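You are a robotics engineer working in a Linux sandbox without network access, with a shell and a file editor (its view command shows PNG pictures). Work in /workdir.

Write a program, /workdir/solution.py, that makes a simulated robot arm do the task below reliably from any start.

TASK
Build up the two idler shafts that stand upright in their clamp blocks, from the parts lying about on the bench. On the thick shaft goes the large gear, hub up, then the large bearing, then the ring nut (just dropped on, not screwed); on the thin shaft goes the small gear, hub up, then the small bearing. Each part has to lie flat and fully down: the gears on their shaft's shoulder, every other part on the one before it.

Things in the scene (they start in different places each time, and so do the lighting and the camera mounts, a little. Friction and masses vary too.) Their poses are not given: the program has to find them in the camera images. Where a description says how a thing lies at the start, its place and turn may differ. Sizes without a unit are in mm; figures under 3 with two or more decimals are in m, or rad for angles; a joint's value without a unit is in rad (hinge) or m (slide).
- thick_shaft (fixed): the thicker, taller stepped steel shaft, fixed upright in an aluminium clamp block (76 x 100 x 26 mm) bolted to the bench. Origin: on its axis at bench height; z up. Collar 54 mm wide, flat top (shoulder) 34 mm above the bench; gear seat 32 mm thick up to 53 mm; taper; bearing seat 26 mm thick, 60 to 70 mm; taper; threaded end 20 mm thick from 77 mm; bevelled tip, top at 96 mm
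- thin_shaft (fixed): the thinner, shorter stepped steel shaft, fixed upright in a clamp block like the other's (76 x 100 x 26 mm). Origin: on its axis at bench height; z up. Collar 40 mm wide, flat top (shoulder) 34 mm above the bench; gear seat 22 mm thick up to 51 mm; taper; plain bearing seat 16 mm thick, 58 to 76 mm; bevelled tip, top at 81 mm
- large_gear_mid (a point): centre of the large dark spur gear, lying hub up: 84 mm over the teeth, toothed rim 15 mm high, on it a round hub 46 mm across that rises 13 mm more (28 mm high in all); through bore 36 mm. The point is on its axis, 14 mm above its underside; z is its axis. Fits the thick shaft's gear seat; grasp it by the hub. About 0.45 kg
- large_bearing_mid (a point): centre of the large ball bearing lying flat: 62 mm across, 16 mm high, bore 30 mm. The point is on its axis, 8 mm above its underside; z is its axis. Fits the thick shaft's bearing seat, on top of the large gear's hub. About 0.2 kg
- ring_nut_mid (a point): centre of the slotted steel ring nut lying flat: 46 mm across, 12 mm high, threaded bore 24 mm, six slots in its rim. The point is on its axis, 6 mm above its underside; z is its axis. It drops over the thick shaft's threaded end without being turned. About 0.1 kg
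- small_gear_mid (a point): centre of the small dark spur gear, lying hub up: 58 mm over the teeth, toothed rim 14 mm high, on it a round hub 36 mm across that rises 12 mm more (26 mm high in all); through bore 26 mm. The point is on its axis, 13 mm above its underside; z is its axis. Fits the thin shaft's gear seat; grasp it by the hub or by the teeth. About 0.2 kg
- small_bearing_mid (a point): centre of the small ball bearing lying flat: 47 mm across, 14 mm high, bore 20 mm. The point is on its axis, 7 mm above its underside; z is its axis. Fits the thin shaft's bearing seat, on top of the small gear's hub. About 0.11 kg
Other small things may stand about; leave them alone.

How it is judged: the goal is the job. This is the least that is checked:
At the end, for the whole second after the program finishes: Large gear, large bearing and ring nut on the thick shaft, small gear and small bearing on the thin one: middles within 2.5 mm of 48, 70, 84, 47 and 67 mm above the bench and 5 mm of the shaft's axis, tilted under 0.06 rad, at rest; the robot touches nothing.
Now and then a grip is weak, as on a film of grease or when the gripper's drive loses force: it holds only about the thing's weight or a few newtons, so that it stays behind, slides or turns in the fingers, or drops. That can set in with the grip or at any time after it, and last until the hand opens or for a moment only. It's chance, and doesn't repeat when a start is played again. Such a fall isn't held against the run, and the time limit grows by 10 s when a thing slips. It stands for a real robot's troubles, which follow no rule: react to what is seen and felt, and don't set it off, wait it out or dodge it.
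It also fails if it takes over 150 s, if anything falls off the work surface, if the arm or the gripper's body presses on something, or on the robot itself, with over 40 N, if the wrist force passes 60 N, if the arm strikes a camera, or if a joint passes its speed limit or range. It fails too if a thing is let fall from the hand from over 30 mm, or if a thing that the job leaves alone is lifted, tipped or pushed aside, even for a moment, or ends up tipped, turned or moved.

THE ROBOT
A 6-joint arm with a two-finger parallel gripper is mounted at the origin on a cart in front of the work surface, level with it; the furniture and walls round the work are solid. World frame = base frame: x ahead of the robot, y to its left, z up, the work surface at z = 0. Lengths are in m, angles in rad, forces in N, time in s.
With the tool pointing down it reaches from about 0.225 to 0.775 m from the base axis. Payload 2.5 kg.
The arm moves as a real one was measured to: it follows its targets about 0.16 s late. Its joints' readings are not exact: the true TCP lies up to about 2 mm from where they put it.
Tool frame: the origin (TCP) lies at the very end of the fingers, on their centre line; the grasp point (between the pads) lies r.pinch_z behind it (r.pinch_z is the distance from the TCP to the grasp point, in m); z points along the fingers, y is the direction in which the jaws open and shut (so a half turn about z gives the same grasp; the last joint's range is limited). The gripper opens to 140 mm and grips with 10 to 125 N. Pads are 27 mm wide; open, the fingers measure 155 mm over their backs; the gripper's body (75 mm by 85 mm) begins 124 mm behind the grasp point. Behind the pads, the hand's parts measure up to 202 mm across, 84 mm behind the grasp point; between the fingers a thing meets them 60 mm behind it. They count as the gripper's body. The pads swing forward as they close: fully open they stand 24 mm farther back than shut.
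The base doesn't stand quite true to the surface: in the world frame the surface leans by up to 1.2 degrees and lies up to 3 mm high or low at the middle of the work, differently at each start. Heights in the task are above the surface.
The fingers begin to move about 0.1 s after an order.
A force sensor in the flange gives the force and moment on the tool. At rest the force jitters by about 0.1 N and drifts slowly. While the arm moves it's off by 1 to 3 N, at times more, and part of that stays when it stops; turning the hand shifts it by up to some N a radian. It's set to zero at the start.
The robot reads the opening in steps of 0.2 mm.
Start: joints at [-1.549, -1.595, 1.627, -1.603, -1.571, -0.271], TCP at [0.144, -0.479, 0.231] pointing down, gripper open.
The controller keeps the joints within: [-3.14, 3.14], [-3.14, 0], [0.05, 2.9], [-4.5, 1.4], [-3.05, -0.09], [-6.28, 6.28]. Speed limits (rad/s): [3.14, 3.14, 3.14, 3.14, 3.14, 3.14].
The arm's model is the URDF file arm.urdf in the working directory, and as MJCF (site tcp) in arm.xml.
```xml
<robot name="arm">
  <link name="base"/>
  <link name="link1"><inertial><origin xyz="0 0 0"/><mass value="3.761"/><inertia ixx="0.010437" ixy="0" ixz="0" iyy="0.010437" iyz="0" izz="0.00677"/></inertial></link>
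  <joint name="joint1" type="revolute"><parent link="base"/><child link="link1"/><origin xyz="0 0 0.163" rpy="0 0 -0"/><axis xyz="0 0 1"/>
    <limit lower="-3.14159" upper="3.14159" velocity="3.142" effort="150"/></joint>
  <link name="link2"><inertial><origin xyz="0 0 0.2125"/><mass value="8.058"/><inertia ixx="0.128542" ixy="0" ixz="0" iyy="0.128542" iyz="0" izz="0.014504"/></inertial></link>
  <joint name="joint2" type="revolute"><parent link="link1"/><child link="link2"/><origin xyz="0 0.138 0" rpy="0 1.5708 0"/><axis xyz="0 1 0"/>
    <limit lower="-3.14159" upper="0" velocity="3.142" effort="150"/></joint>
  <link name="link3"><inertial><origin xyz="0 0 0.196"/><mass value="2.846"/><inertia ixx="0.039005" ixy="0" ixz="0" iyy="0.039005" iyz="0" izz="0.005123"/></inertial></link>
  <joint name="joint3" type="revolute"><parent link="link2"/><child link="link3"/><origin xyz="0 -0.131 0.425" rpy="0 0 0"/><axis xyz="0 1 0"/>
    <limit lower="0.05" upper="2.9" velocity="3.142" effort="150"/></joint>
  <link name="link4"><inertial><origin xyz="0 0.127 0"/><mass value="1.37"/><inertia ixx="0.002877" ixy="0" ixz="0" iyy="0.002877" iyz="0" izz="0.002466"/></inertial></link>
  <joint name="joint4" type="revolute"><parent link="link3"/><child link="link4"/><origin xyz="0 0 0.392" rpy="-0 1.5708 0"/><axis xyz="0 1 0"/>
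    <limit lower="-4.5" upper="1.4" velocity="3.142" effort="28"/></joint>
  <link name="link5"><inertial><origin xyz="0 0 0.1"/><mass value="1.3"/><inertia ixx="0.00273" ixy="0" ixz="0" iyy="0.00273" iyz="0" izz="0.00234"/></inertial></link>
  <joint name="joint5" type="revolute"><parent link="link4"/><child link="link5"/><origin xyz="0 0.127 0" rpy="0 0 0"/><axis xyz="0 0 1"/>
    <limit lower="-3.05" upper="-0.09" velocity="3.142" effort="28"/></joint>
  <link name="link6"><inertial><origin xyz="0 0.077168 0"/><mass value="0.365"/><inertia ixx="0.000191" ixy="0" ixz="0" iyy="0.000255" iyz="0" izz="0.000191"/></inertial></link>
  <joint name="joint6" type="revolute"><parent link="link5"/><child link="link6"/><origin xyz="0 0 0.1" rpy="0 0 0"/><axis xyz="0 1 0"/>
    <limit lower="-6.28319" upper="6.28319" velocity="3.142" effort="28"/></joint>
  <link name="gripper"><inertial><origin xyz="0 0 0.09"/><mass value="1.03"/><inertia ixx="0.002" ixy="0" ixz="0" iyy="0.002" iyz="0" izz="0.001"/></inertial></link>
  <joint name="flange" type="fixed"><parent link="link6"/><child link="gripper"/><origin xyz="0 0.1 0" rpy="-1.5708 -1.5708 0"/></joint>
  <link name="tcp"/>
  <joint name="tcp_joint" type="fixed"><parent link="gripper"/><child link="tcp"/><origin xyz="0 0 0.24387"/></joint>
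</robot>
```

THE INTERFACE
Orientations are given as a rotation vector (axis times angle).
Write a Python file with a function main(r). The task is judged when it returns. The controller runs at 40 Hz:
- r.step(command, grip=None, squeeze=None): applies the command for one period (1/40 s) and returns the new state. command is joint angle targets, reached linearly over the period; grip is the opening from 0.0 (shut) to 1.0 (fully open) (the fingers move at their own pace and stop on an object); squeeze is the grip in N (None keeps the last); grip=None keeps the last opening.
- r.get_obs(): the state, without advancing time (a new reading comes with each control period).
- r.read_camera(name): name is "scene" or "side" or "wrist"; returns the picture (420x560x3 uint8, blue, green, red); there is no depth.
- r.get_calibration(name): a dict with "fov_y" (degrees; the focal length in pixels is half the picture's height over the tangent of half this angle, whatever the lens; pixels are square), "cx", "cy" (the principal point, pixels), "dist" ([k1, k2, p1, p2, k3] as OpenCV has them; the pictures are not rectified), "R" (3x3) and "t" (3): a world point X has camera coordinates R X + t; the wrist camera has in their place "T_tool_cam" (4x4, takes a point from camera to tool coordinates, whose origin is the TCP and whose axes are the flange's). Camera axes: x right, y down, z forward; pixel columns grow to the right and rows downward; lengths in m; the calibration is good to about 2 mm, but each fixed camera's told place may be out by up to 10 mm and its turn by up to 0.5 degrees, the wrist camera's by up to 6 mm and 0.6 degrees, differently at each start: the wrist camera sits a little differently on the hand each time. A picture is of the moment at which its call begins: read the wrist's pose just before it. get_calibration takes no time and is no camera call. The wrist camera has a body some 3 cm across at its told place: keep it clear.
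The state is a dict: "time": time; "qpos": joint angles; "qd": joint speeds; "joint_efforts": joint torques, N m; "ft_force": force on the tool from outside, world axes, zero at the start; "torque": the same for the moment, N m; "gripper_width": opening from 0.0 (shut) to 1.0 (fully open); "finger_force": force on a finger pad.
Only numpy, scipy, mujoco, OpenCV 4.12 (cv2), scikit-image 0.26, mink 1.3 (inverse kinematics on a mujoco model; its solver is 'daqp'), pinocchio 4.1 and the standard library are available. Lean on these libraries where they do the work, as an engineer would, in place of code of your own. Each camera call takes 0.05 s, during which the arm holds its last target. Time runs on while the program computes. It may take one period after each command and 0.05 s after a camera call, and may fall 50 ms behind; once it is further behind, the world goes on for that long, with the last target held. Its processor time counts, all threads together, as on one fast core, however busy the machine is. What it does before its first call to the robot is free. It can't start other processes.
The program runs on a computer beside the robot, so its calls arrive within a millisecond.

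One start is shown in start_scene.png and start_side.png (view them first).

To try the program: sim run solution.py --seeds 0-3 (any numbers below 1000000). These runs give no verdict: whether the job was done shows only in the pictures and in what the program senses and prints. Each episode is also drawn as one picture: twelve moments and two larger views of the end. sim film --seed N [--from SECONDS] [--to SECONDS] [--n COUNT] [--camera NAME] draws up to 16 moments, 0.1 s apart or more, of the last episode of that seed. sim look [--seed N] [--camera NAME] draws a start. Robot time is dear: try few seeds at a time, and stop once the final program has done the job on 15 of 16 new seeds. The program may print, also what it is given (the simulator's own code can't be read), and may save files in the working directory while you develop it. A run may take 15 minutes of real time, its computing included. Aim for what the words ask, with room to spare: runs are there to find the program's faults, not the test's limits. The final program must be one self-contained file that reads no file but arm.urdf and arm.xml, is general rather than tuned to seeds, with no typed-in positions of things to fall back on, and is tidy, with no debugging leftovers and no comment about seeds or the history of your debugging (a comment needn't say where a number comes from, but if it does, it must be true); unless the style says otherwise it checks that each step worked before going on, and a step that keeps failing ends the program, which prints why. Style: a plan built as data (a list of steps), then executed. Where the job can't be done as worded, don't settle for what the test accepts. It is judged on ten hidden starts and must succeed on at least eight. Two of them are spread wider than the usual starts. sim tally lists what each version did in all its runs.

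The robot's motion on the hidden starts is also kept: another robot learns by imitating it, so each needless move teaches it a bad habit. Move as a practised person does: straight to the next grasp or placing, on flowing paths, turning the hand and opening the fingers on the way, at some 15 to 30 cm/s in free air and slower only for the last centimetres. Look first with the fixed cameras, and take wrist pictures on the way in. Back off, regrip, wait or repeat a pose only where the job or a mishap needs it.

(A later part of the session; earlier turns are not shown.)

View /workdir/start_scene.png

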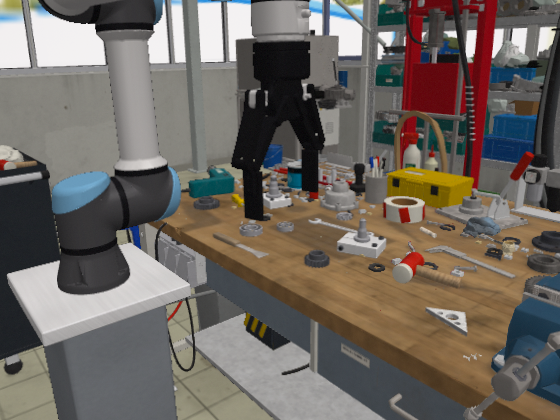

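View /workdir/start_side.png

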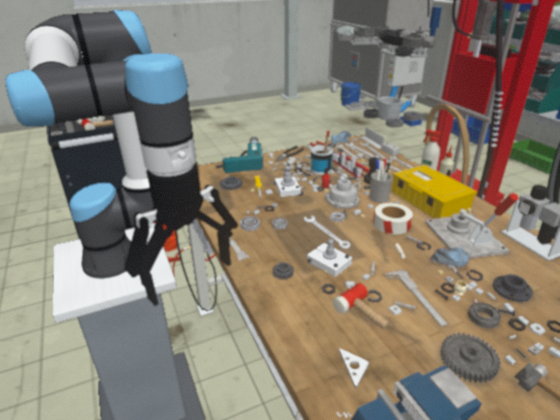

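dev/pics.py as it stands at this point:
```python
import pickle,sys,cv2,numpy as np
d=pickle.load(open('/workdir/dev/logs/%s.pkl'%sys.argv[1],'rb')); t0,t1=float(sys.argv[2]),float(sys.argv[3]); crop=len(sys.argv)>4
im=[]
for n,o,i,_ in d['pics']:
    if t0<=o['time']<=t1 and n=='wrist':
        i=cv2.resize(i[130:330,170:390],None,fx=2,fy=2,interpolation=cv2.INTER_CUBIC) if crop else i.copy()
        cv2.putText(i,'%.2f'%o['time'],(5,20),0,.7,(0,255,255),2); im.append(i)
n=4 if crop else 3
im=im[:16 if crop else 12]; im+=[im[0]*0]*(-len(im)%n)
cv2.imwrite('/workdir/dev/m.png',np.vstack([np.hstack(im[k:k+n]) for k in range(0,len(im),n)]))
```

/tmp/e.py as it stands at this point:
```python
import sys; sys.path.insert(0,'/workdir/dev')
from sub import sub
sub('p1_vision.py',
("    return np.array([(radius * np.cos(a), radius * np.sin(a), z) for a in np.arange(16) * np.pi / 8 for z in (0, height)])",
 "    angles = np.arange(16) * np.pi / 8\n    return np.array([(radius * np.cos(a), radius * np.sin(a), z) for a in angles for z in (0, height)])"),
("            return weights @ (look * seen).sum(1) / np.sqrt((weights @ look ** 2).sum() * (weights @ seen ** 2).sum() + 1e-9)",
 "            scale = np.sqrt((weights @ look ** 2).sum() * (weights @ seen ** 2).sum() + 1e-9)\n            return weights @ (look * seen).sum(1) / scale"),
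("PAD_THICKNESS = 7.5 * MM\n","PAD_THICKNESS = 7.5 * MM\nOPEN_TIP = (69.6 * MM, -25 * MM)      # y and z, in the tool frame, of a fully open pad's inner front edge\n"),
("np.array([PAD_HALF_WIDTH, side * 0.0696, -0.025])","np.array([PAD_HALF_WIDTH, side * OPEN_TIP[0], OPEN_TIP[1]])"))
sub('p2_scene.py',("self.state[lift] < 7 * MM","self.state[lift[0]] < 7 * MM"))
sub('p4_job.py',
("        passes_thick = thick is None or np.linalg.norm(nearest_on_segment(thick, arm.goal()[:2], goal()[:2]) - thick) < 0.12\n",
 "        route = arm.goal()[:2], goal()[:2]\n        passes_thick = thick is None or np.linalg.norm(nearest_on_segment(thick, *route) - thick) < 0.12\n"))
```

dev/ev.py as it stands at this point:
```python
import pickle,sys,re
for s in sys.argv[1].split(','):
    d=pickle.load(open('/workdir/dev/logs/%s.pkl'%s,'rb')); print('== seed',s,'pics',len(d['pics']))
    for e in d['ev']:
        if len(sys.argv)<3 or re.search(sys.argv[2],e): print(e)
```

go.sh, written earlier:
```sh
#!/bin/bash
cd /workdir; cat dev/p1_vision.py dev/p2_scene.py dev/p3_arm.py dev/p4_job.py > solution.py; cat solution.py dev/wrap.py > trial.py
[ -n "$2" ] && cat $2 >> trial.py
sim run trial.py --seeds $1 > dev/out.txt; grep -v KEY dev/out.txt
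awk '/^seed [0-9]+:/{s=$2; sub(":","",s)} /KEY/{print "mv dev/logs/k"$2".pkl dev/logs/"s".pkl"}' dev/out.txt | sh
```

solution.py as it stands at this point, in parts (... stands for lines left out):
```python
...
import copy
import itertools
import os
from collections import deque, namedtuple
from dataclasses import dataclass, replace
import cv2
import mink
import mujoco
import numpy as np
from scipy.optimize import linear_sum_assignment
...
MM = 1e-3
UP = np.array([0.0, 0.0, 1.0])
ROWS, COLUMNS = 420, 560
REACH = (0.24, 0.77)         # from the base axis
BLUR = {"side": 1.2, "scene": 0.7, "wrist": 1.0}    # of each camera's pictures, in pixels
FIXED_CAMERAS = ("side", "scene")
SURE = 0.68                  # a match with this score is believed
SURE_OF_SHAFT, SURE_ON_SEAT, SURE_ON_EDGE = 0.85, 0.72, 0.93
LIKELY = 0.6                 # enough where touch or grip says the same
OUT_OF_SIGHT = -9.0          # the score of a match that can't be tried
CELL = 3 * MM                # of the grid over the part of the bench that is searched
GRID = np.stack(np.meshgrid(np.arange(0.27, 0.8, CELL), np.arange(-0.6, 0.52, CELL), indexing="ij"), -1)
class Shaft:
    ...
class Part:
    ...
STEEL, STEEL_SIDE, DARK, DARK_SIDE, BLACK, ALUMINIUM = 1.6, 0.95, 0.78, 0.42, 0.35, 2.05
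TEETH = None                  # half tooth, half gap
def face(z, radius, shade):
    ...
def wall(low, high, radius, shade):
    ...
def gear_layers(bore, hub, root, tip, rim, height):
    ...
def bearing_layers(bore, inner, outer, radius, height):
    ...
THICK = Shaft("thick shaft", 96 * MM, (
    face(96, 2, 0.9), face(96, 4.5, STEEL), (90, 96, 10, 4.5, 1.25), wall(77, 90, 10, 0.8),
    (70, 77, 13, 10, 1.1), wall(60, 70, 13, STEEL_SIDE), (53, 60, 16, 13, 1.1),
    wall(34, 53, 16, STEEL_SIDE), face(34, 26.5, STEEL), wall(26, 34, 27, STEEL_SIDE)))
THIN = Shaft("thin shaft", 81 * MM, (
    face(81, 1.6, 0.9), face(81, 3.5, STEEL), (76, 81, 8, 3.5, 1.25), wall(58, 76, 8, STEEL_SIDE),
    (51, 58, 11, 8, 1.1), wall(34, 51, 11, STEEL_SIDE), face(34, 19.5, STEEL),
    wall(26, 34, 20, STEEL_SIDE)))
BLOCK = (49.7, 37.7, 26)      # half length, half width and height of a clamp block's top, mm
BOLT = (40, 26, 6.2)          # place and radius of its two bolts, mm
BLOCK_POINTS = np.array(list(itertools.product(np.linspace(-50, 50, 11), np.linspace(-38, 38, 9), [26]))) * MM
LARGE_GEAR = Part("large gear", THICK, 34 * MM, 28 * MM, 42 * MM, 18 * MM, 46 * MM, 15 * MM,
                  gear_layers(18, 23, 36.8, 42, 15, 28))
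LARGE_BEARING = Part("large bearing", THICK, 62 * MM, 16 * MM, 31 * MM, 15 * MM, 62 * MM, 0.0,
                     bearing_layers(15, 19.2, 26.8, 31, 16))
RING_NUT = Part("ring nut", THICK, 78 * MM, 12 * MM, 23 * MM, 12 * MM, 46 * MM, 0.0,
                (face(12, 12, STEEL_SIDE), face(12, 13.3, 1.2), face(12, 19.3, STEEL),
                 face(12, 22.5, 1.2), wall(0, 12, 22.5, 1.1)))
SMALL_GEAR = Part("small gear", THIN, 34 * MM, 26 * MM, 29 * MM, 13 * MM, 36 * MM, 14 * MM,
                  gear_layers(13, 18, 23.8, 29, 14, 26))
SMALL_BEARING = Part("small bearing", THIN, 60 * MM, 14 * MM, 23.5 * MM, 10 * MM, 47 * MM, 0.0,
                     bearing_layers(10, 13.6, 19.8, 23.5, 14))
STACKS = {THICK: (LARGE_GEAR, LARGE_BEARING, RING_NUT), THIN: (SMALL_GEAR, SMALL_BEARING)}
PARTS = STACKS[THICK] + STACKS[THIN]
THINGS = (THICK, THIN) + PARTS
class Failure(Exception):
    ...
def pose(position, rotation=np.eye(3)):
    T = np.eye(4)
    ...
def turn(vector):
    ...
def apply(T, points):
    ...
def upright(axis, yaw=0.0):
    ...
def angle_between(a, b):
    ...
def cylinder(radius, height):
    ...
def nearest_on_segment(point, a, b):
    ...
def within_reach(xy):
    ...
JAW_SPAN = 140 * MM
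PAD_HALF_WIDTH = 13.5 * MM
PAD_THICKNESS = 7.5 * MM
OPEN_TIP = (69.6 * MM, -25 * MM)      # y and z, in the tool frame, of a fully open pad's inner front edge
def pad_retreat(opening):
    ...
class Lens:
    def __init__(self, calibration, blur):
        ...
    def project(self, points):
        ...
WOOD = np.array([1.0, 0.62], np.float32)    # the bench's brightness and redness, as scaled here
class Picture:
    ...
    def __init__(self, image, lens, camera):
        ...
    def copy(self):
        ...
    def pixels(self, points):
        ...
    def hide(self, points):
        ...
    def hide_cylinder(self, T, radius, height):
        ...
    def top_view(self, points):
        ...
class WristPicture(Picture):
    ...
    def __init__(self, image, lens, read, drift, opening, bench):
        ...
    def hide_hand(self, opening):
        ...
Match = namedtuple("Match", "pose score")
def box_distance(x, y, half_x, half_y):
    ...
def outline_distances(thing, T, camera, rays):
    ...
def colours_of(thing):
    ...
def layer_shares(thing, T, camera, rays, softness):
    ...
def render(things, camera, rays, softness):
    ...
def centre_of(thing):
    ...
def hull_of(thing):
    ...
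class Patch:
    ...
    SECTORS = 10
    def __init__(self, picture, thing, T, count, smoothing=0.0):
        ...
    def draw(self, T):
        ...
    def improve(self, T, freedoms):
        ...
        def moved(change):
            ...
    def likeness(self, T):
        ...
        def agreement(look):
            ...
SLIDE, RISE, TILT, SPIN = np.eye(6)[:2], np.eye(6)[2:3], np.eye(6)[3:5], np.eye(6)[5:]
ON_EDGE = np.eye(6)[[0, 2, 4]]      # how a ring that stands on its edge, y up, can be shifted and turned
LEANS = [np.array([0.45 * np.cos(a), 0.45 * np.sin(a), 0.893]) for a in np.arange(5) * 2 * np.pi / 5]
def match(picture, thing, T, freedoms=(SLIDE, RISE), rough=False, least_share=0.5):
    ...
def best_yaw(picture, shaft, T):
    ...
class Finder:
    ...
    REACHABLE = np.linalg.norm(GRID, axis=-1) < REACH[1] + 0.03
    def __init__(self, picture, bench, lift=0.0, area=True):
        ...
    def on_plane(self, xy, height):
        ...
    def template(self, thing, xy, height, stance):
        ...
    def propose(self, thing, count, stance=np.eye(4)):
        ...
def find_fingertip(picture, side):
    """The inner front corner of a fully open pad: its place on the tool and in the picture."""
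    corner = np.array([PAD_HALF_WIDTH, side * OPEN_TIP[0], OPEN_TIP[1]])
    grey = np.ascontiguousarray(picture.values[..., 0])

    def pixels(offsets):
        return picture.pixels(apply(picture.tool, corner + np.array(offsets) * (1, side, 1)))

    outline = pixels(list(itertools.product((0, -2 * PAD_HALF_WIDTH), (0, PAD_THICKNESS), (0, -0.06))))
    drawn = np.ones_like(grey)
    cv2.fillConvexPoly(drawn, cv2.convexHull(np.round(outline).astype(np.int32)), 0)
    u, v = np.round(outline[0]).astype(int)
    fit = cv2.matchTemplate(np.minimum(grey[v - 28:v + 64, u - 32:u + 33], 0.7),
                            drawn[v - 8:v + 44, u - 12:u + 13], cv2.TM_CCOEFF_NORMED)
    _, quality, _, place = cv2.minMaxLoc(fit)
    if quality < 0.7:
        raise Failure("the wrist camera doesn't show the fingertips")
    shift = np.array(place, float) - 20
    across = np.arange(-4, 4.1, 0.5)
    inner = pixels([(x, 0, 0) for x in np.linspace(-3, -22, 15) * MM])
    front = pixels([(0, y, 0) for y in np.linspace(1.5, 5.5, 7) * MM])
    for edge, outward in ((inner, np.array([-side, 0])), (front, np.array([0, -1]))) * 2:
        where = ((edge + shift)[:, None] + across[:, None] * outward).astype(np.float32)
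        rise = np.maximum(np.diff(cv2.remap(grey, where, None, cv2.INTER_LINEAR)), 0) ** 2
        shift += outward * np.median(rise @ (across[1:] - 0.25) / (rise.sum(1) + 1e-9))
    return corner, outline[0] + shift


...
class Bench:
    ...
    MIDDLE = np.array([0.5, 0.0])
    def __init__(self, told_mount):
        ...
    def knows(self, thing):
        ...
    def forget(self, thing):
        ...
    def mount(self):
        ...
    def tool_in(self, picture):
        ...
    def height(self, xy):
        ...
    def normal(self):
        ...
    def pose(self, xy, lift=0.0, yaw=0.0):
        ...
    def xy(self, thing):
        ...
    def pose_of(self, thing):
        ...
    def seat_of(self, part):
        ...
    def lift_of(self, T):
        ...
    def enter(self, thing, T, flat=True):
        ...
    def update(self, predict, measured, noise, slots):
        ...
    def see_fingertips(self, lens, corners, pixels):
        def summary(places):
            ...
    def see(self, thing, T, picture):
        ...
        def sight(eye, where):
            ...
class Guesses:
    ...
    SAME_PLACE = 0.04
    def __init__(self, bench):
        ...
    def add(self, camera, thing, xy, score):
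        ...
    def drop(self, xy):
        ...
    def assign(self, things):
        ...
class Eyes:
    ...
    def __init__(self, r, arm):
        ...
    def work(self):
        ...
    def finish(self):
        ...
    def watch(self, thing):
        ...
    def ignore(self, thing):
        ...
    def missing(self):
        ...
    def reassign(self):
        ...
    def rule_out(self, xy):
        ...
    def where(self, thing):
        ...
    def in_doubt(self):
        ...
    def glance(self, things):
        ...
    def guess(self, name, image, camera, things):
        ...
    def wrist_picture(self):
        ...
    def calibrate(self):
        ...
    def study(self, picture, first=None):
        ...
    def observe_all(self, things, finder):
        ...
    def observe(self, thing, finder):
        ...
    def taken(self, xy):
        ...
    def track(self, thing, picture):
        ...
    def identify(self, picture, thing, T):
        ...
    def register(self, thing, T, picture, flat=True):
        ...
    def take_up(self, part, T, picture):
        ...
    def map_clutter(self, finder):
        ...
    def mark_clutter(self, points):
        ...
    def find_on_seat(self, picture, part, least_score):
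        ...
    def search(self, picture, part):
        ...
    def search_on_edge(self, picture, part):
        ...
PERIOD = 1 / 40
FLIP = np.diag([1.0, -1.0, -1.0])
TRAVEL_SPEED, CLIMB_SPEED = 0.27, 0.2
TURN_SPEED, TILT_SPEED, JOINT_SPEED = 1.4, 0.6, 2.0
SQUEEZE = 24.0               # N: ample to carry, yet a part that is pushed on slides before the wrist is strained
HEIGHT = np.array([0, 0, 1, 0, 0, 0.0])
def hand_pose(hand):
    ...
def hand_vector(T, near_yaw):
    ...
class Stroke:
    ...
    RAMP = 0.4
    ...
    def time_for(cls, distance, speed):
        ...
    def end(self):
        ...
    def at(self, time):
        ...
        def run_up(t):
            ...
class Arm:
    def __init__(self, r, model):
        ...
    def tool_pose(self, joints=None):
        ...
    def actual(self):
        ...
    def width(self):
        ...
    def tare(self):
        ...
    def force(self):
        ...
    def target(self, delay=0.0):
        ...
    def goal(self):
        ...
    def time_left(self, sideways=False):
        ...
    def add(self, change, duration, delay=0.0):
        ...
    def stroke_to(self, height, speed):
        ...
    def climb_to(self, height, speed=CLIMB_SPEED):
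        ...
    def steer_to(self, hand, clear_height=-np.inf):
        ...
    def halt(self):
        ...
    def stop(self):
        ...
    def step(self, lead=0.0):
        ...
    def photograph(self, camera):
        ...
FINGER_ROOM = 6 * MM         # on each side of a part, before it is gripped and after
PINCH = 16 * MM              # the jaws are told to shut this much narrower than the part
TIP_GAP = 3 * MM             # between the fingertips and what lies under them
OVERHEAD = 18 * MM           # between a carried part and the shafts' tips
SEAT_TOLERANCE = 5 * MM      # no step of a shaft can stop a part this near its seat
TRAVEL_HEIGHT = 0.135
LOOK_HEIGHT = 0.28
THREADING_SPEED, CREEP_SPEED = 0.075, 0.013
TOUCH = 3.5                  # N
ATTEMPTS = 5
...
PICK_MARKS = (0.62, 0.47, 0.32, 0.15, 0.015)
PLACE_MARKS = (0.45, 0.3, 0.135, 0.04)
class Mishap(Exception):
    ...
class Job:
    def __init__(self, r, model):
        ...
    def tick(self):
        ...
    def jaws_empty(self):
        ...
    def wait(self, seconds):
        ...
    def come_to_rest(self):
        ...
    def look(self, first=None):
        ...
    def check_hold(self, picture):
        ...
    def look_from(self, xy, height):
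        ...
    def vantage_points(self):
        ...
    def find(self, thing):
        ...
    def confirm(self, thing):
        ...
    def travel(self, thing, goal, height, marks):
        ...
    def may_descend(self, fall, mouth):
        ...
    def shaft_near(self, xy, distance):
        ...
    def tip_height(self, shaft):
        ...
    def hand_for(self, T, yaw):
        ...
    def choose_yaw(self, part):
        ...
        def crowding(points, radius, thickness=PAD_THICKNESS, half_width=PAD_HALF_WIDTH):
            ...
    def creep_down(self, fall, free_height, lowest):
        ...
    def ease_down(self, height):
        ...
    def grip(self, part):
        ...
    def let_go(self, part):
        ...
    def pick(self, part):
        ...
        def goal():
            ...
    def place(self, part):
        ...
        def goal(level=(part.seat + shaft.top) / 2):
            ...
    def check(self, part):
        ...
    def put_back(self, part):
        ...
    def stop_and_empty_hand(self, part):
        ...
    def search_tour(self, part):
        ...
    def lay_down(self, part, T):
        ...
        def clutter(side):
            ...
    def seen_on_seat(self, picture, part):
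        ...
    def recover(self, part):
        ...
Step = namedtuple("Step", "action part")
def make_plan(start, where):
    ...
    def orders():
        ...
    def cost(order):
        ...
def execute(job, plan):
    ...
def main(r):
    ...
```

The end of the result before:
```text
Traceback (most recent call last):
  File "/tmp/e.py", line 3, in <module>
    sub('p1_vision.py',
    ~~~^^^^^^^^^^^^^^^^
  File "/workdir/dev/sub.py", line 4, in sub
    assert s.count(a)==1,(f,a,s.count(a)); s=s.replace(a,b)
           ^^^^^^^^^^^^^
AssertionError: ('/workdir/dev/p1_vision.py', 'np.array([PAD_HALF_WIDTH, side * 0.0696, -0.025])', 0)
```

```bash
cd /workdir && grep -n "0.0696" dev/p[1-4]_*.py; sim film --seed 11 --from 15 --to 42 --n 16; sim film --seed 12 --from 15 --to 34 --n 16; sim film --seed 10 --from 3 --to 27 --n 16
```

```text
dev/p2_scene.py:5:    corner = np.array([PAD_HALF_WIDTH, side * 0.0696, -0.025])
picture: /workdir/pics/part_3_11.png
picture: /workdir/pics/part_4_12.png
picture: /workdir/pics/part_5_10.png
```

View /workdir/pics/part_3_11.png

View /workdir/pics/part_4_12.png

View /workdir/pics/part_5_10.png

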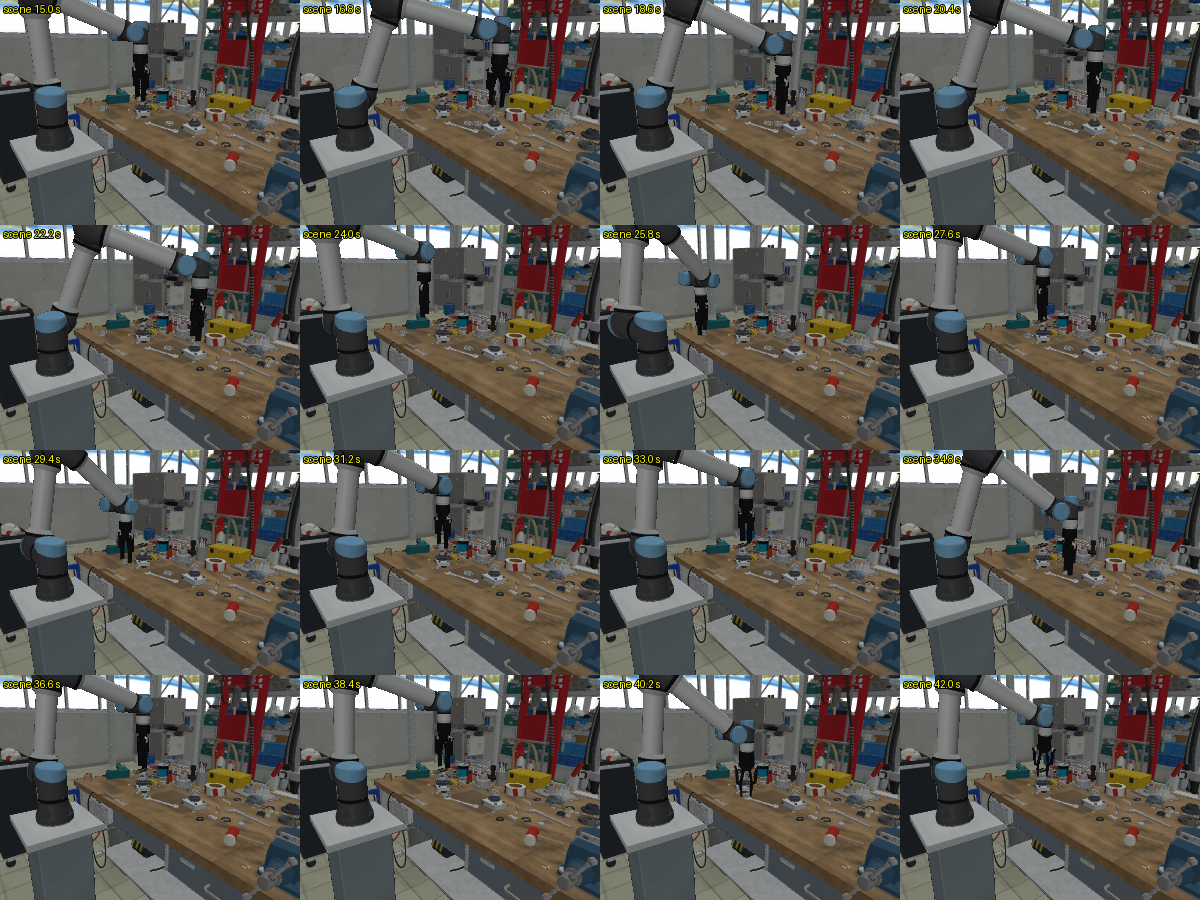

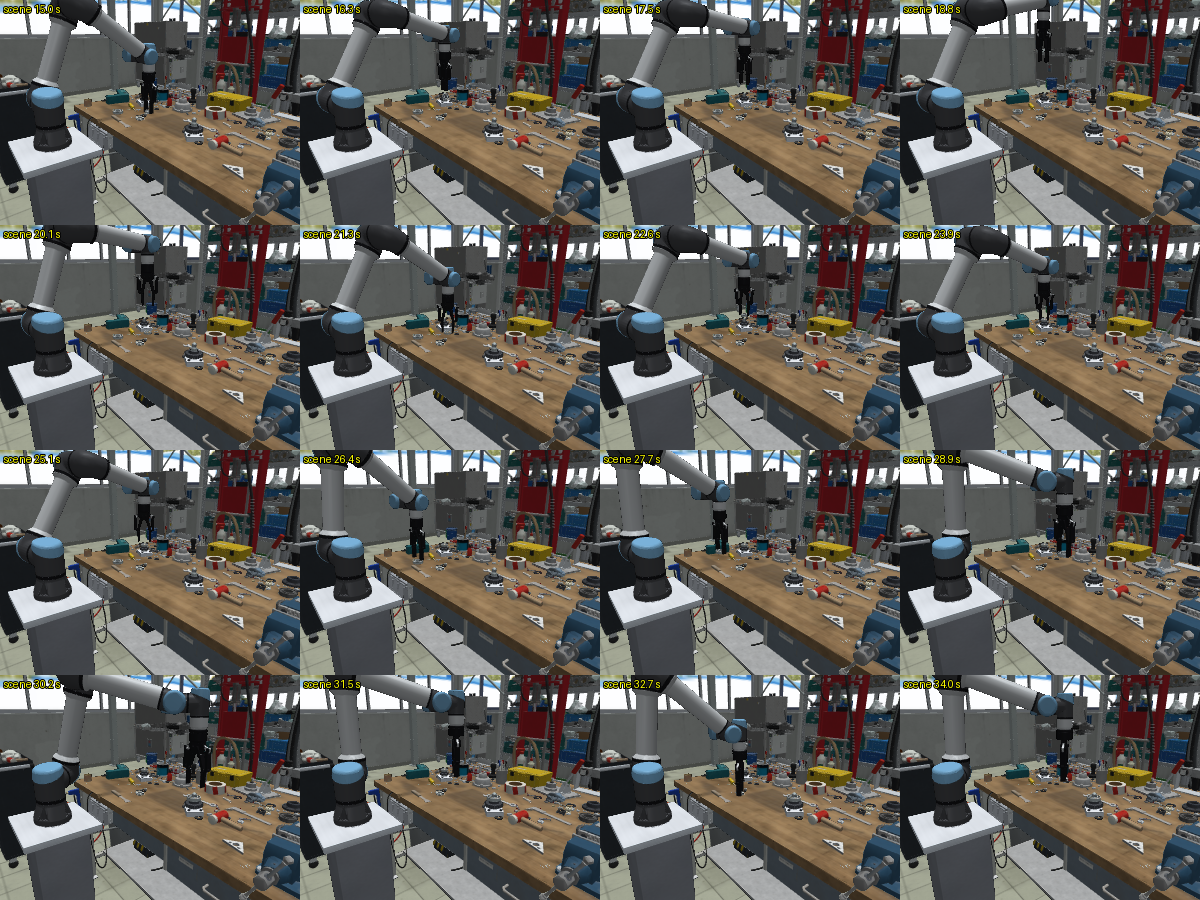

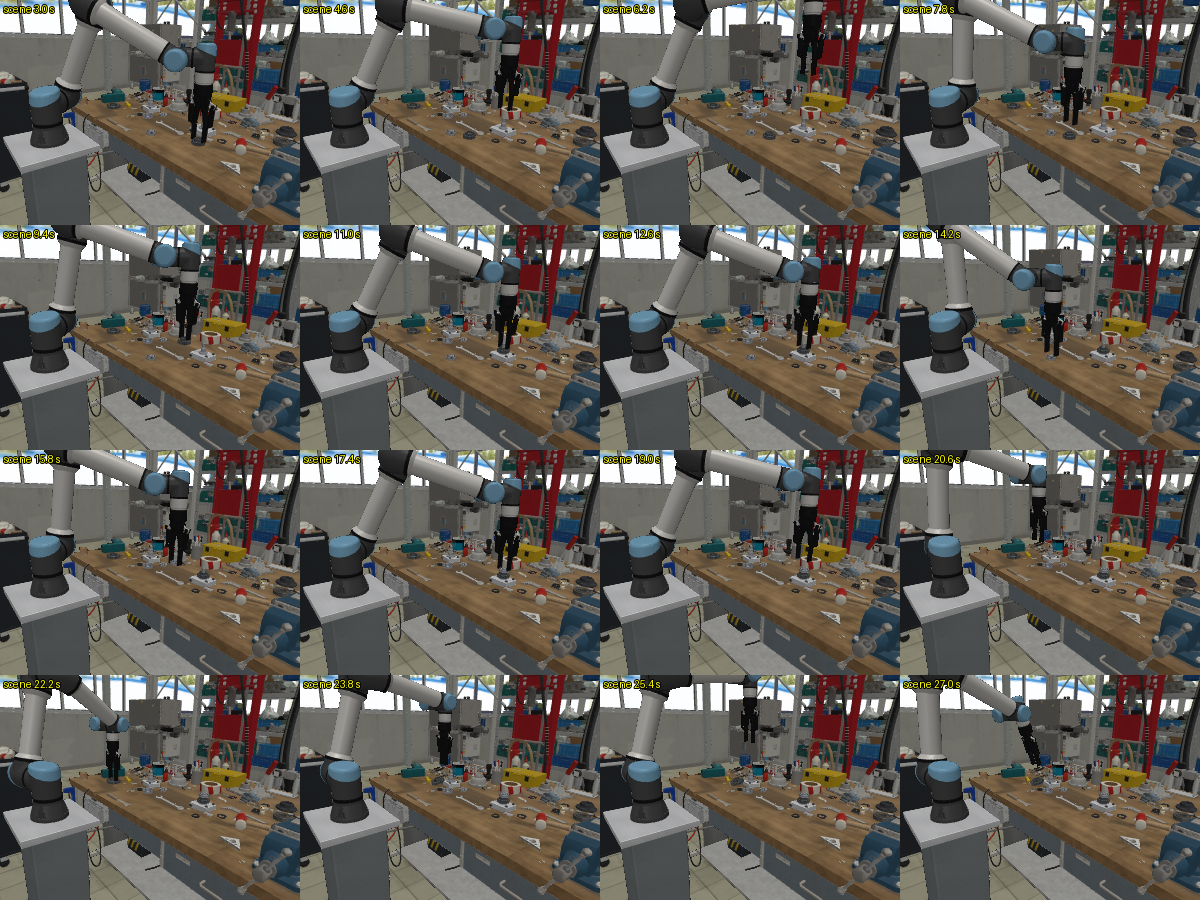

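```bash
cd /workdir && python3 dev/pics.py 11 33 42 && cp dev/m.png /tmp/a.png && python3 dev/pics.py 12 14 23 && cp dev/m.png /tmp/b.png
sed -i 's/^("np.array(\[PAD_HALF_WIDTH, side \* 0.0696.*$/)/' /tmp/e.py && cat >> /tmp/e.py <<'EOF'
sub('p2_scene.py',("np.array([PAD_HALF_WIDTH, side * 0.0696, -0.025])","np.array([PAD_HALF_WIDTH, side * OPEN_TIP[0], OPEN_TIP[1]])"))
EOF
python3 /tmp/e.py && cat dev/p1_vision.py dev/p2_scene.py dev/p3_arm.py dev/p4_job.py > solution.py && python3 -c "import solution" && awk 'length>120' solution.py
```

View /tmp/a.png

View /tmp/b.png

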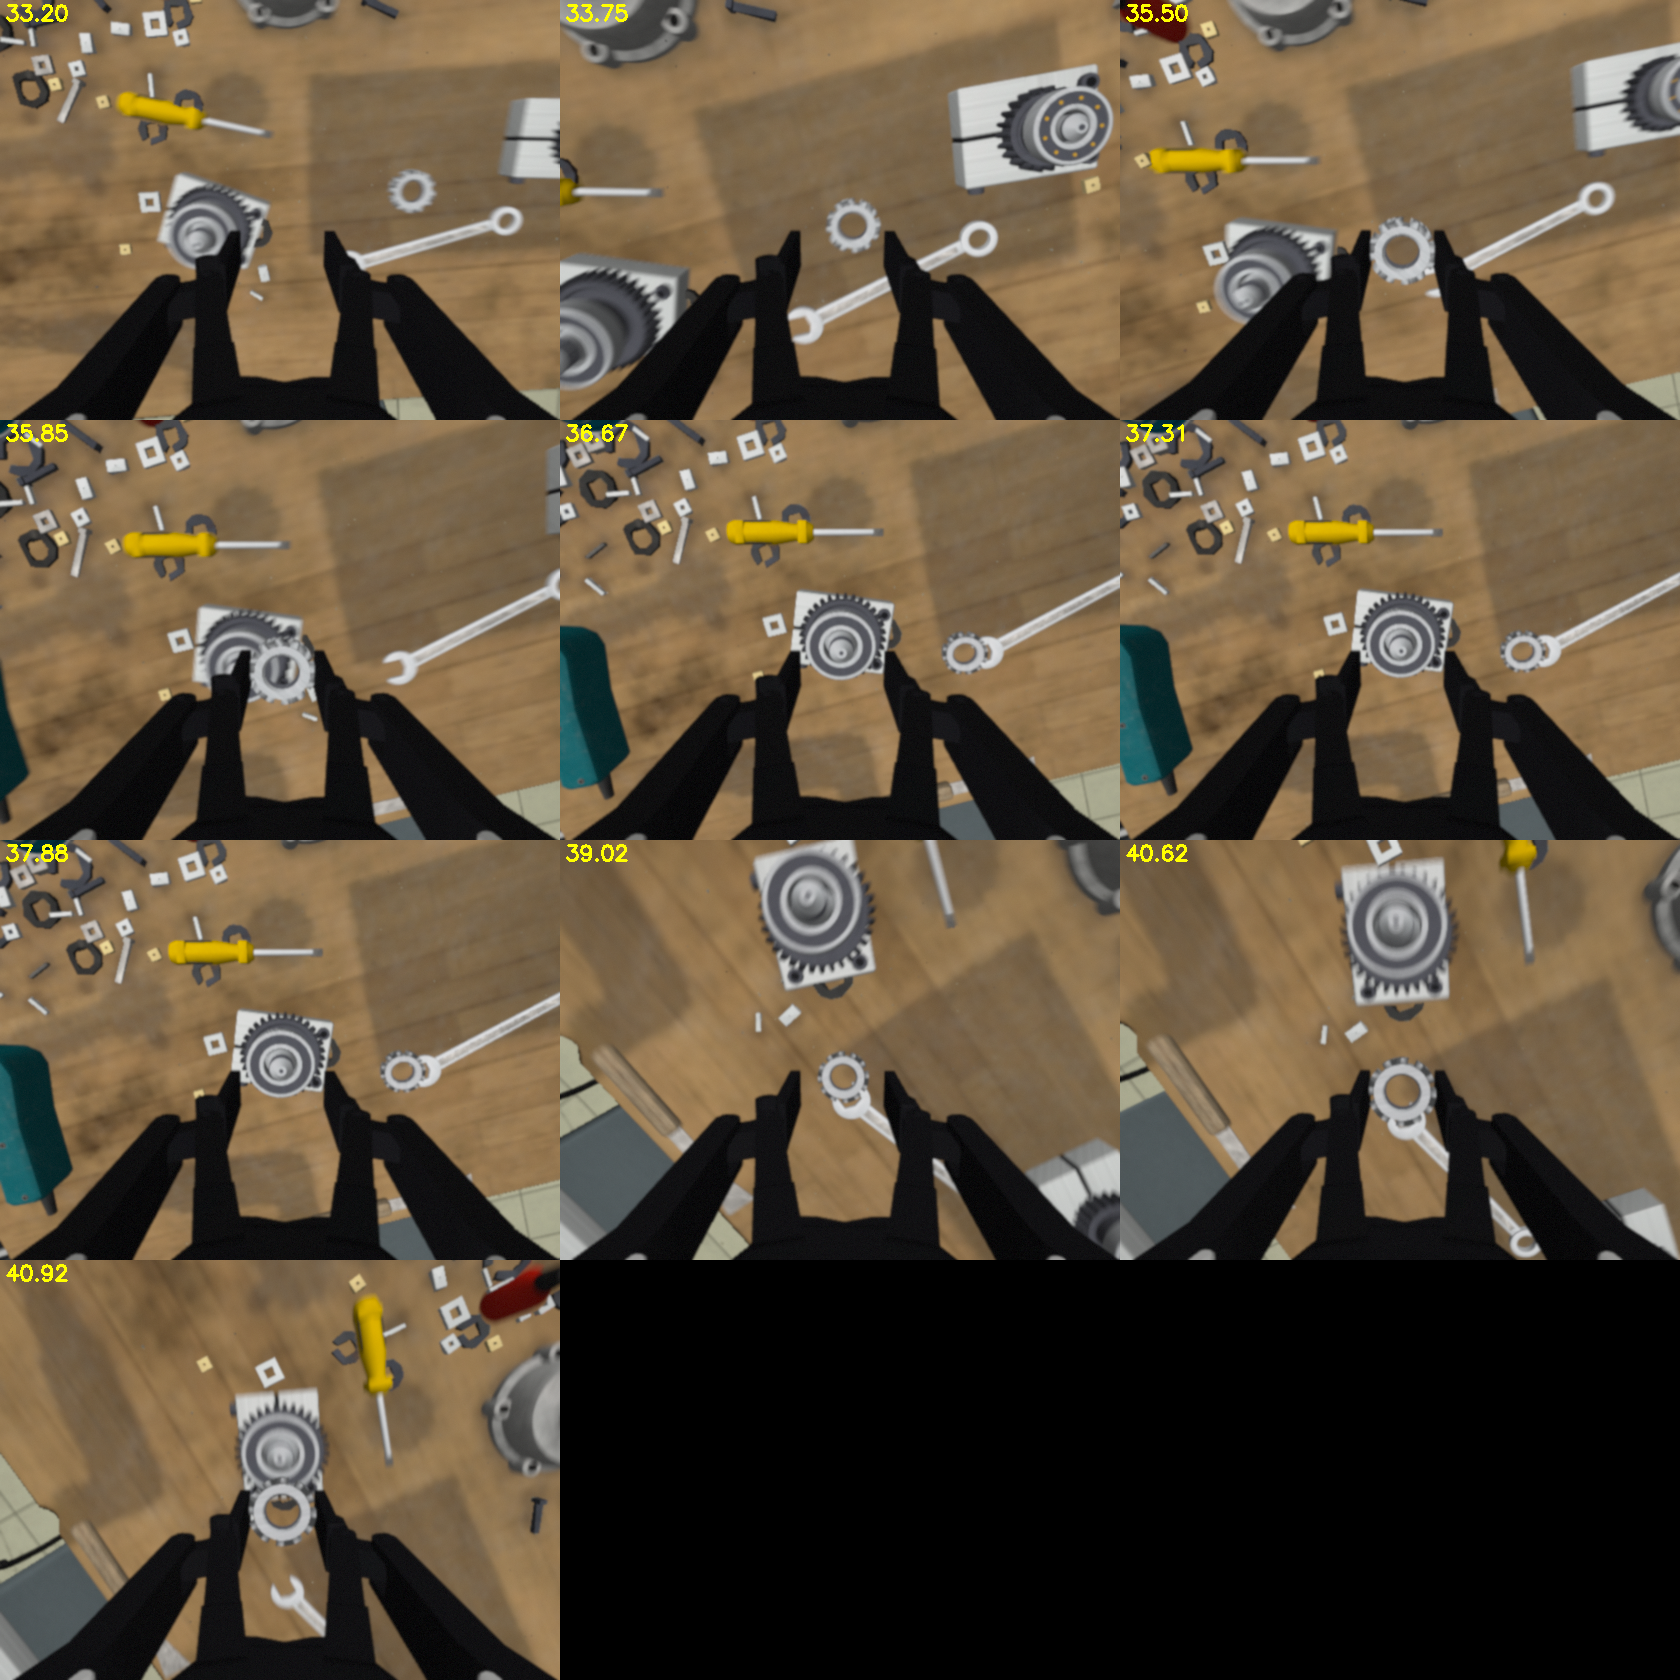

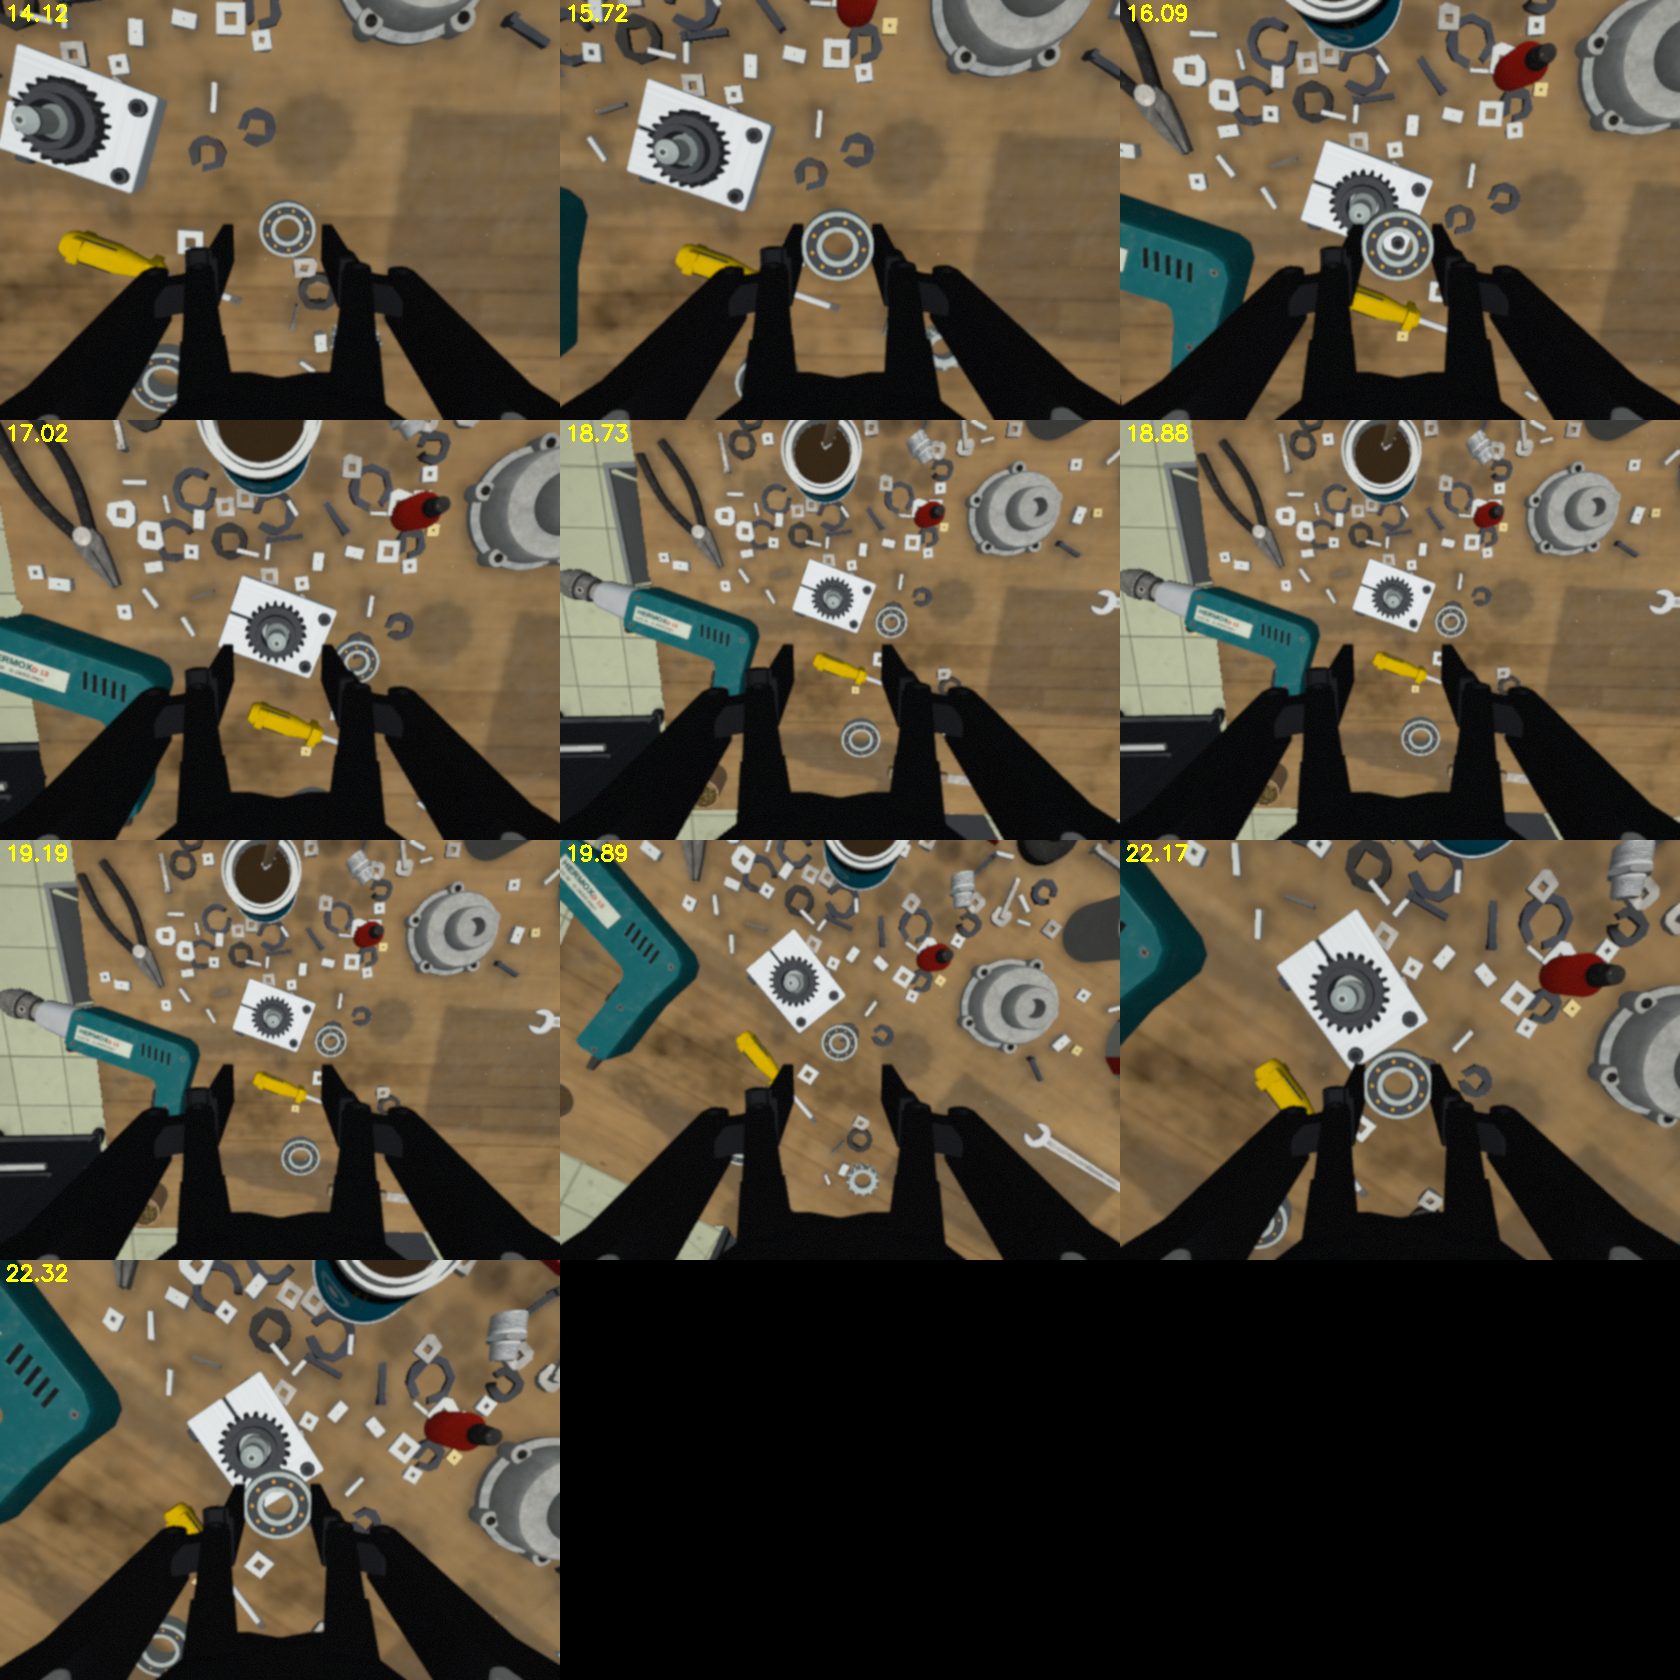

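```bash
cd /workdir && dev/go.sh 8 dev/inj_stand.py; python3 dev/ev.py 8 'search|RECOVERED|LOOKFROM' | cut -c1-160
```

```text
seed 8: ran (44.37 s, 4.29 s of it while the program computed)
  peaks (forces smoothed over 0.04 s; joint_speed as a share of its limit): {'wrist_N': 13.87, 'joint_speed': 0.56}
  printed:
    Both shafts are built up.
seed 8 drawn, picture: /workdir/pics/film_40_8.png
1 run
== seed 8 pics 13
  2.02 LOOKFROM [ 0.36 -0.31] 0.14
 14.63 search small bearing 0.13 [287.67 -64.07  40.12] [0.14 0.43]
 14.63 searchedge small bearing 0.96 [ 362.08 -299.03   21.79] [-1.    0.02  0.01]
 15.61 search small bearing 0.11 [283.14 -52.22  32.14] [ 0.14 -0.43]
 15.61 searchedge small bearing 0.95 [ 362.07 -298.99   21.79] [-1.    0.02  0.01]
 21.43 search small bearing 0.96 [ 385.67 -298.59    2.3 ] [0. 0.]
 21.58 search small bearing 0.96 [ 385.73 -298.69    2.03] [0.   0.01]
 21.58 RECOVERED small bearing [ 385.89 -299.31   -0.9 ] False
 23.21 LOOKFROM [ 0.57 -0.07] 0.14
 35.97 search ring nut 0.26 [548.72 148.14  30.34] [ 0.46 -0.  ]
 35.97 searchedge ring nut 0.97 [569.17 -60.15  20.29] [ 1.   -0.   -0.01]
 37.01 search ring nut 0.26 [547.28 151.36  24.26] [ 0.46 -0.  ]
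 37.01 searchedge ring nut 0.97 [569.16 -60.22  20.29] [ 1.    0.   -0.01]
 42.82 search ring nut 0.88 [603.51 -58.49  -6.26] [0.02 0.02]
 42.97 search ring nut 0.88 [603.54 -58.43  -6.44] [0.02 0.02]
 42.97 RECOVERED ring nut [603.28 -59.12  -3.4 ] False
```

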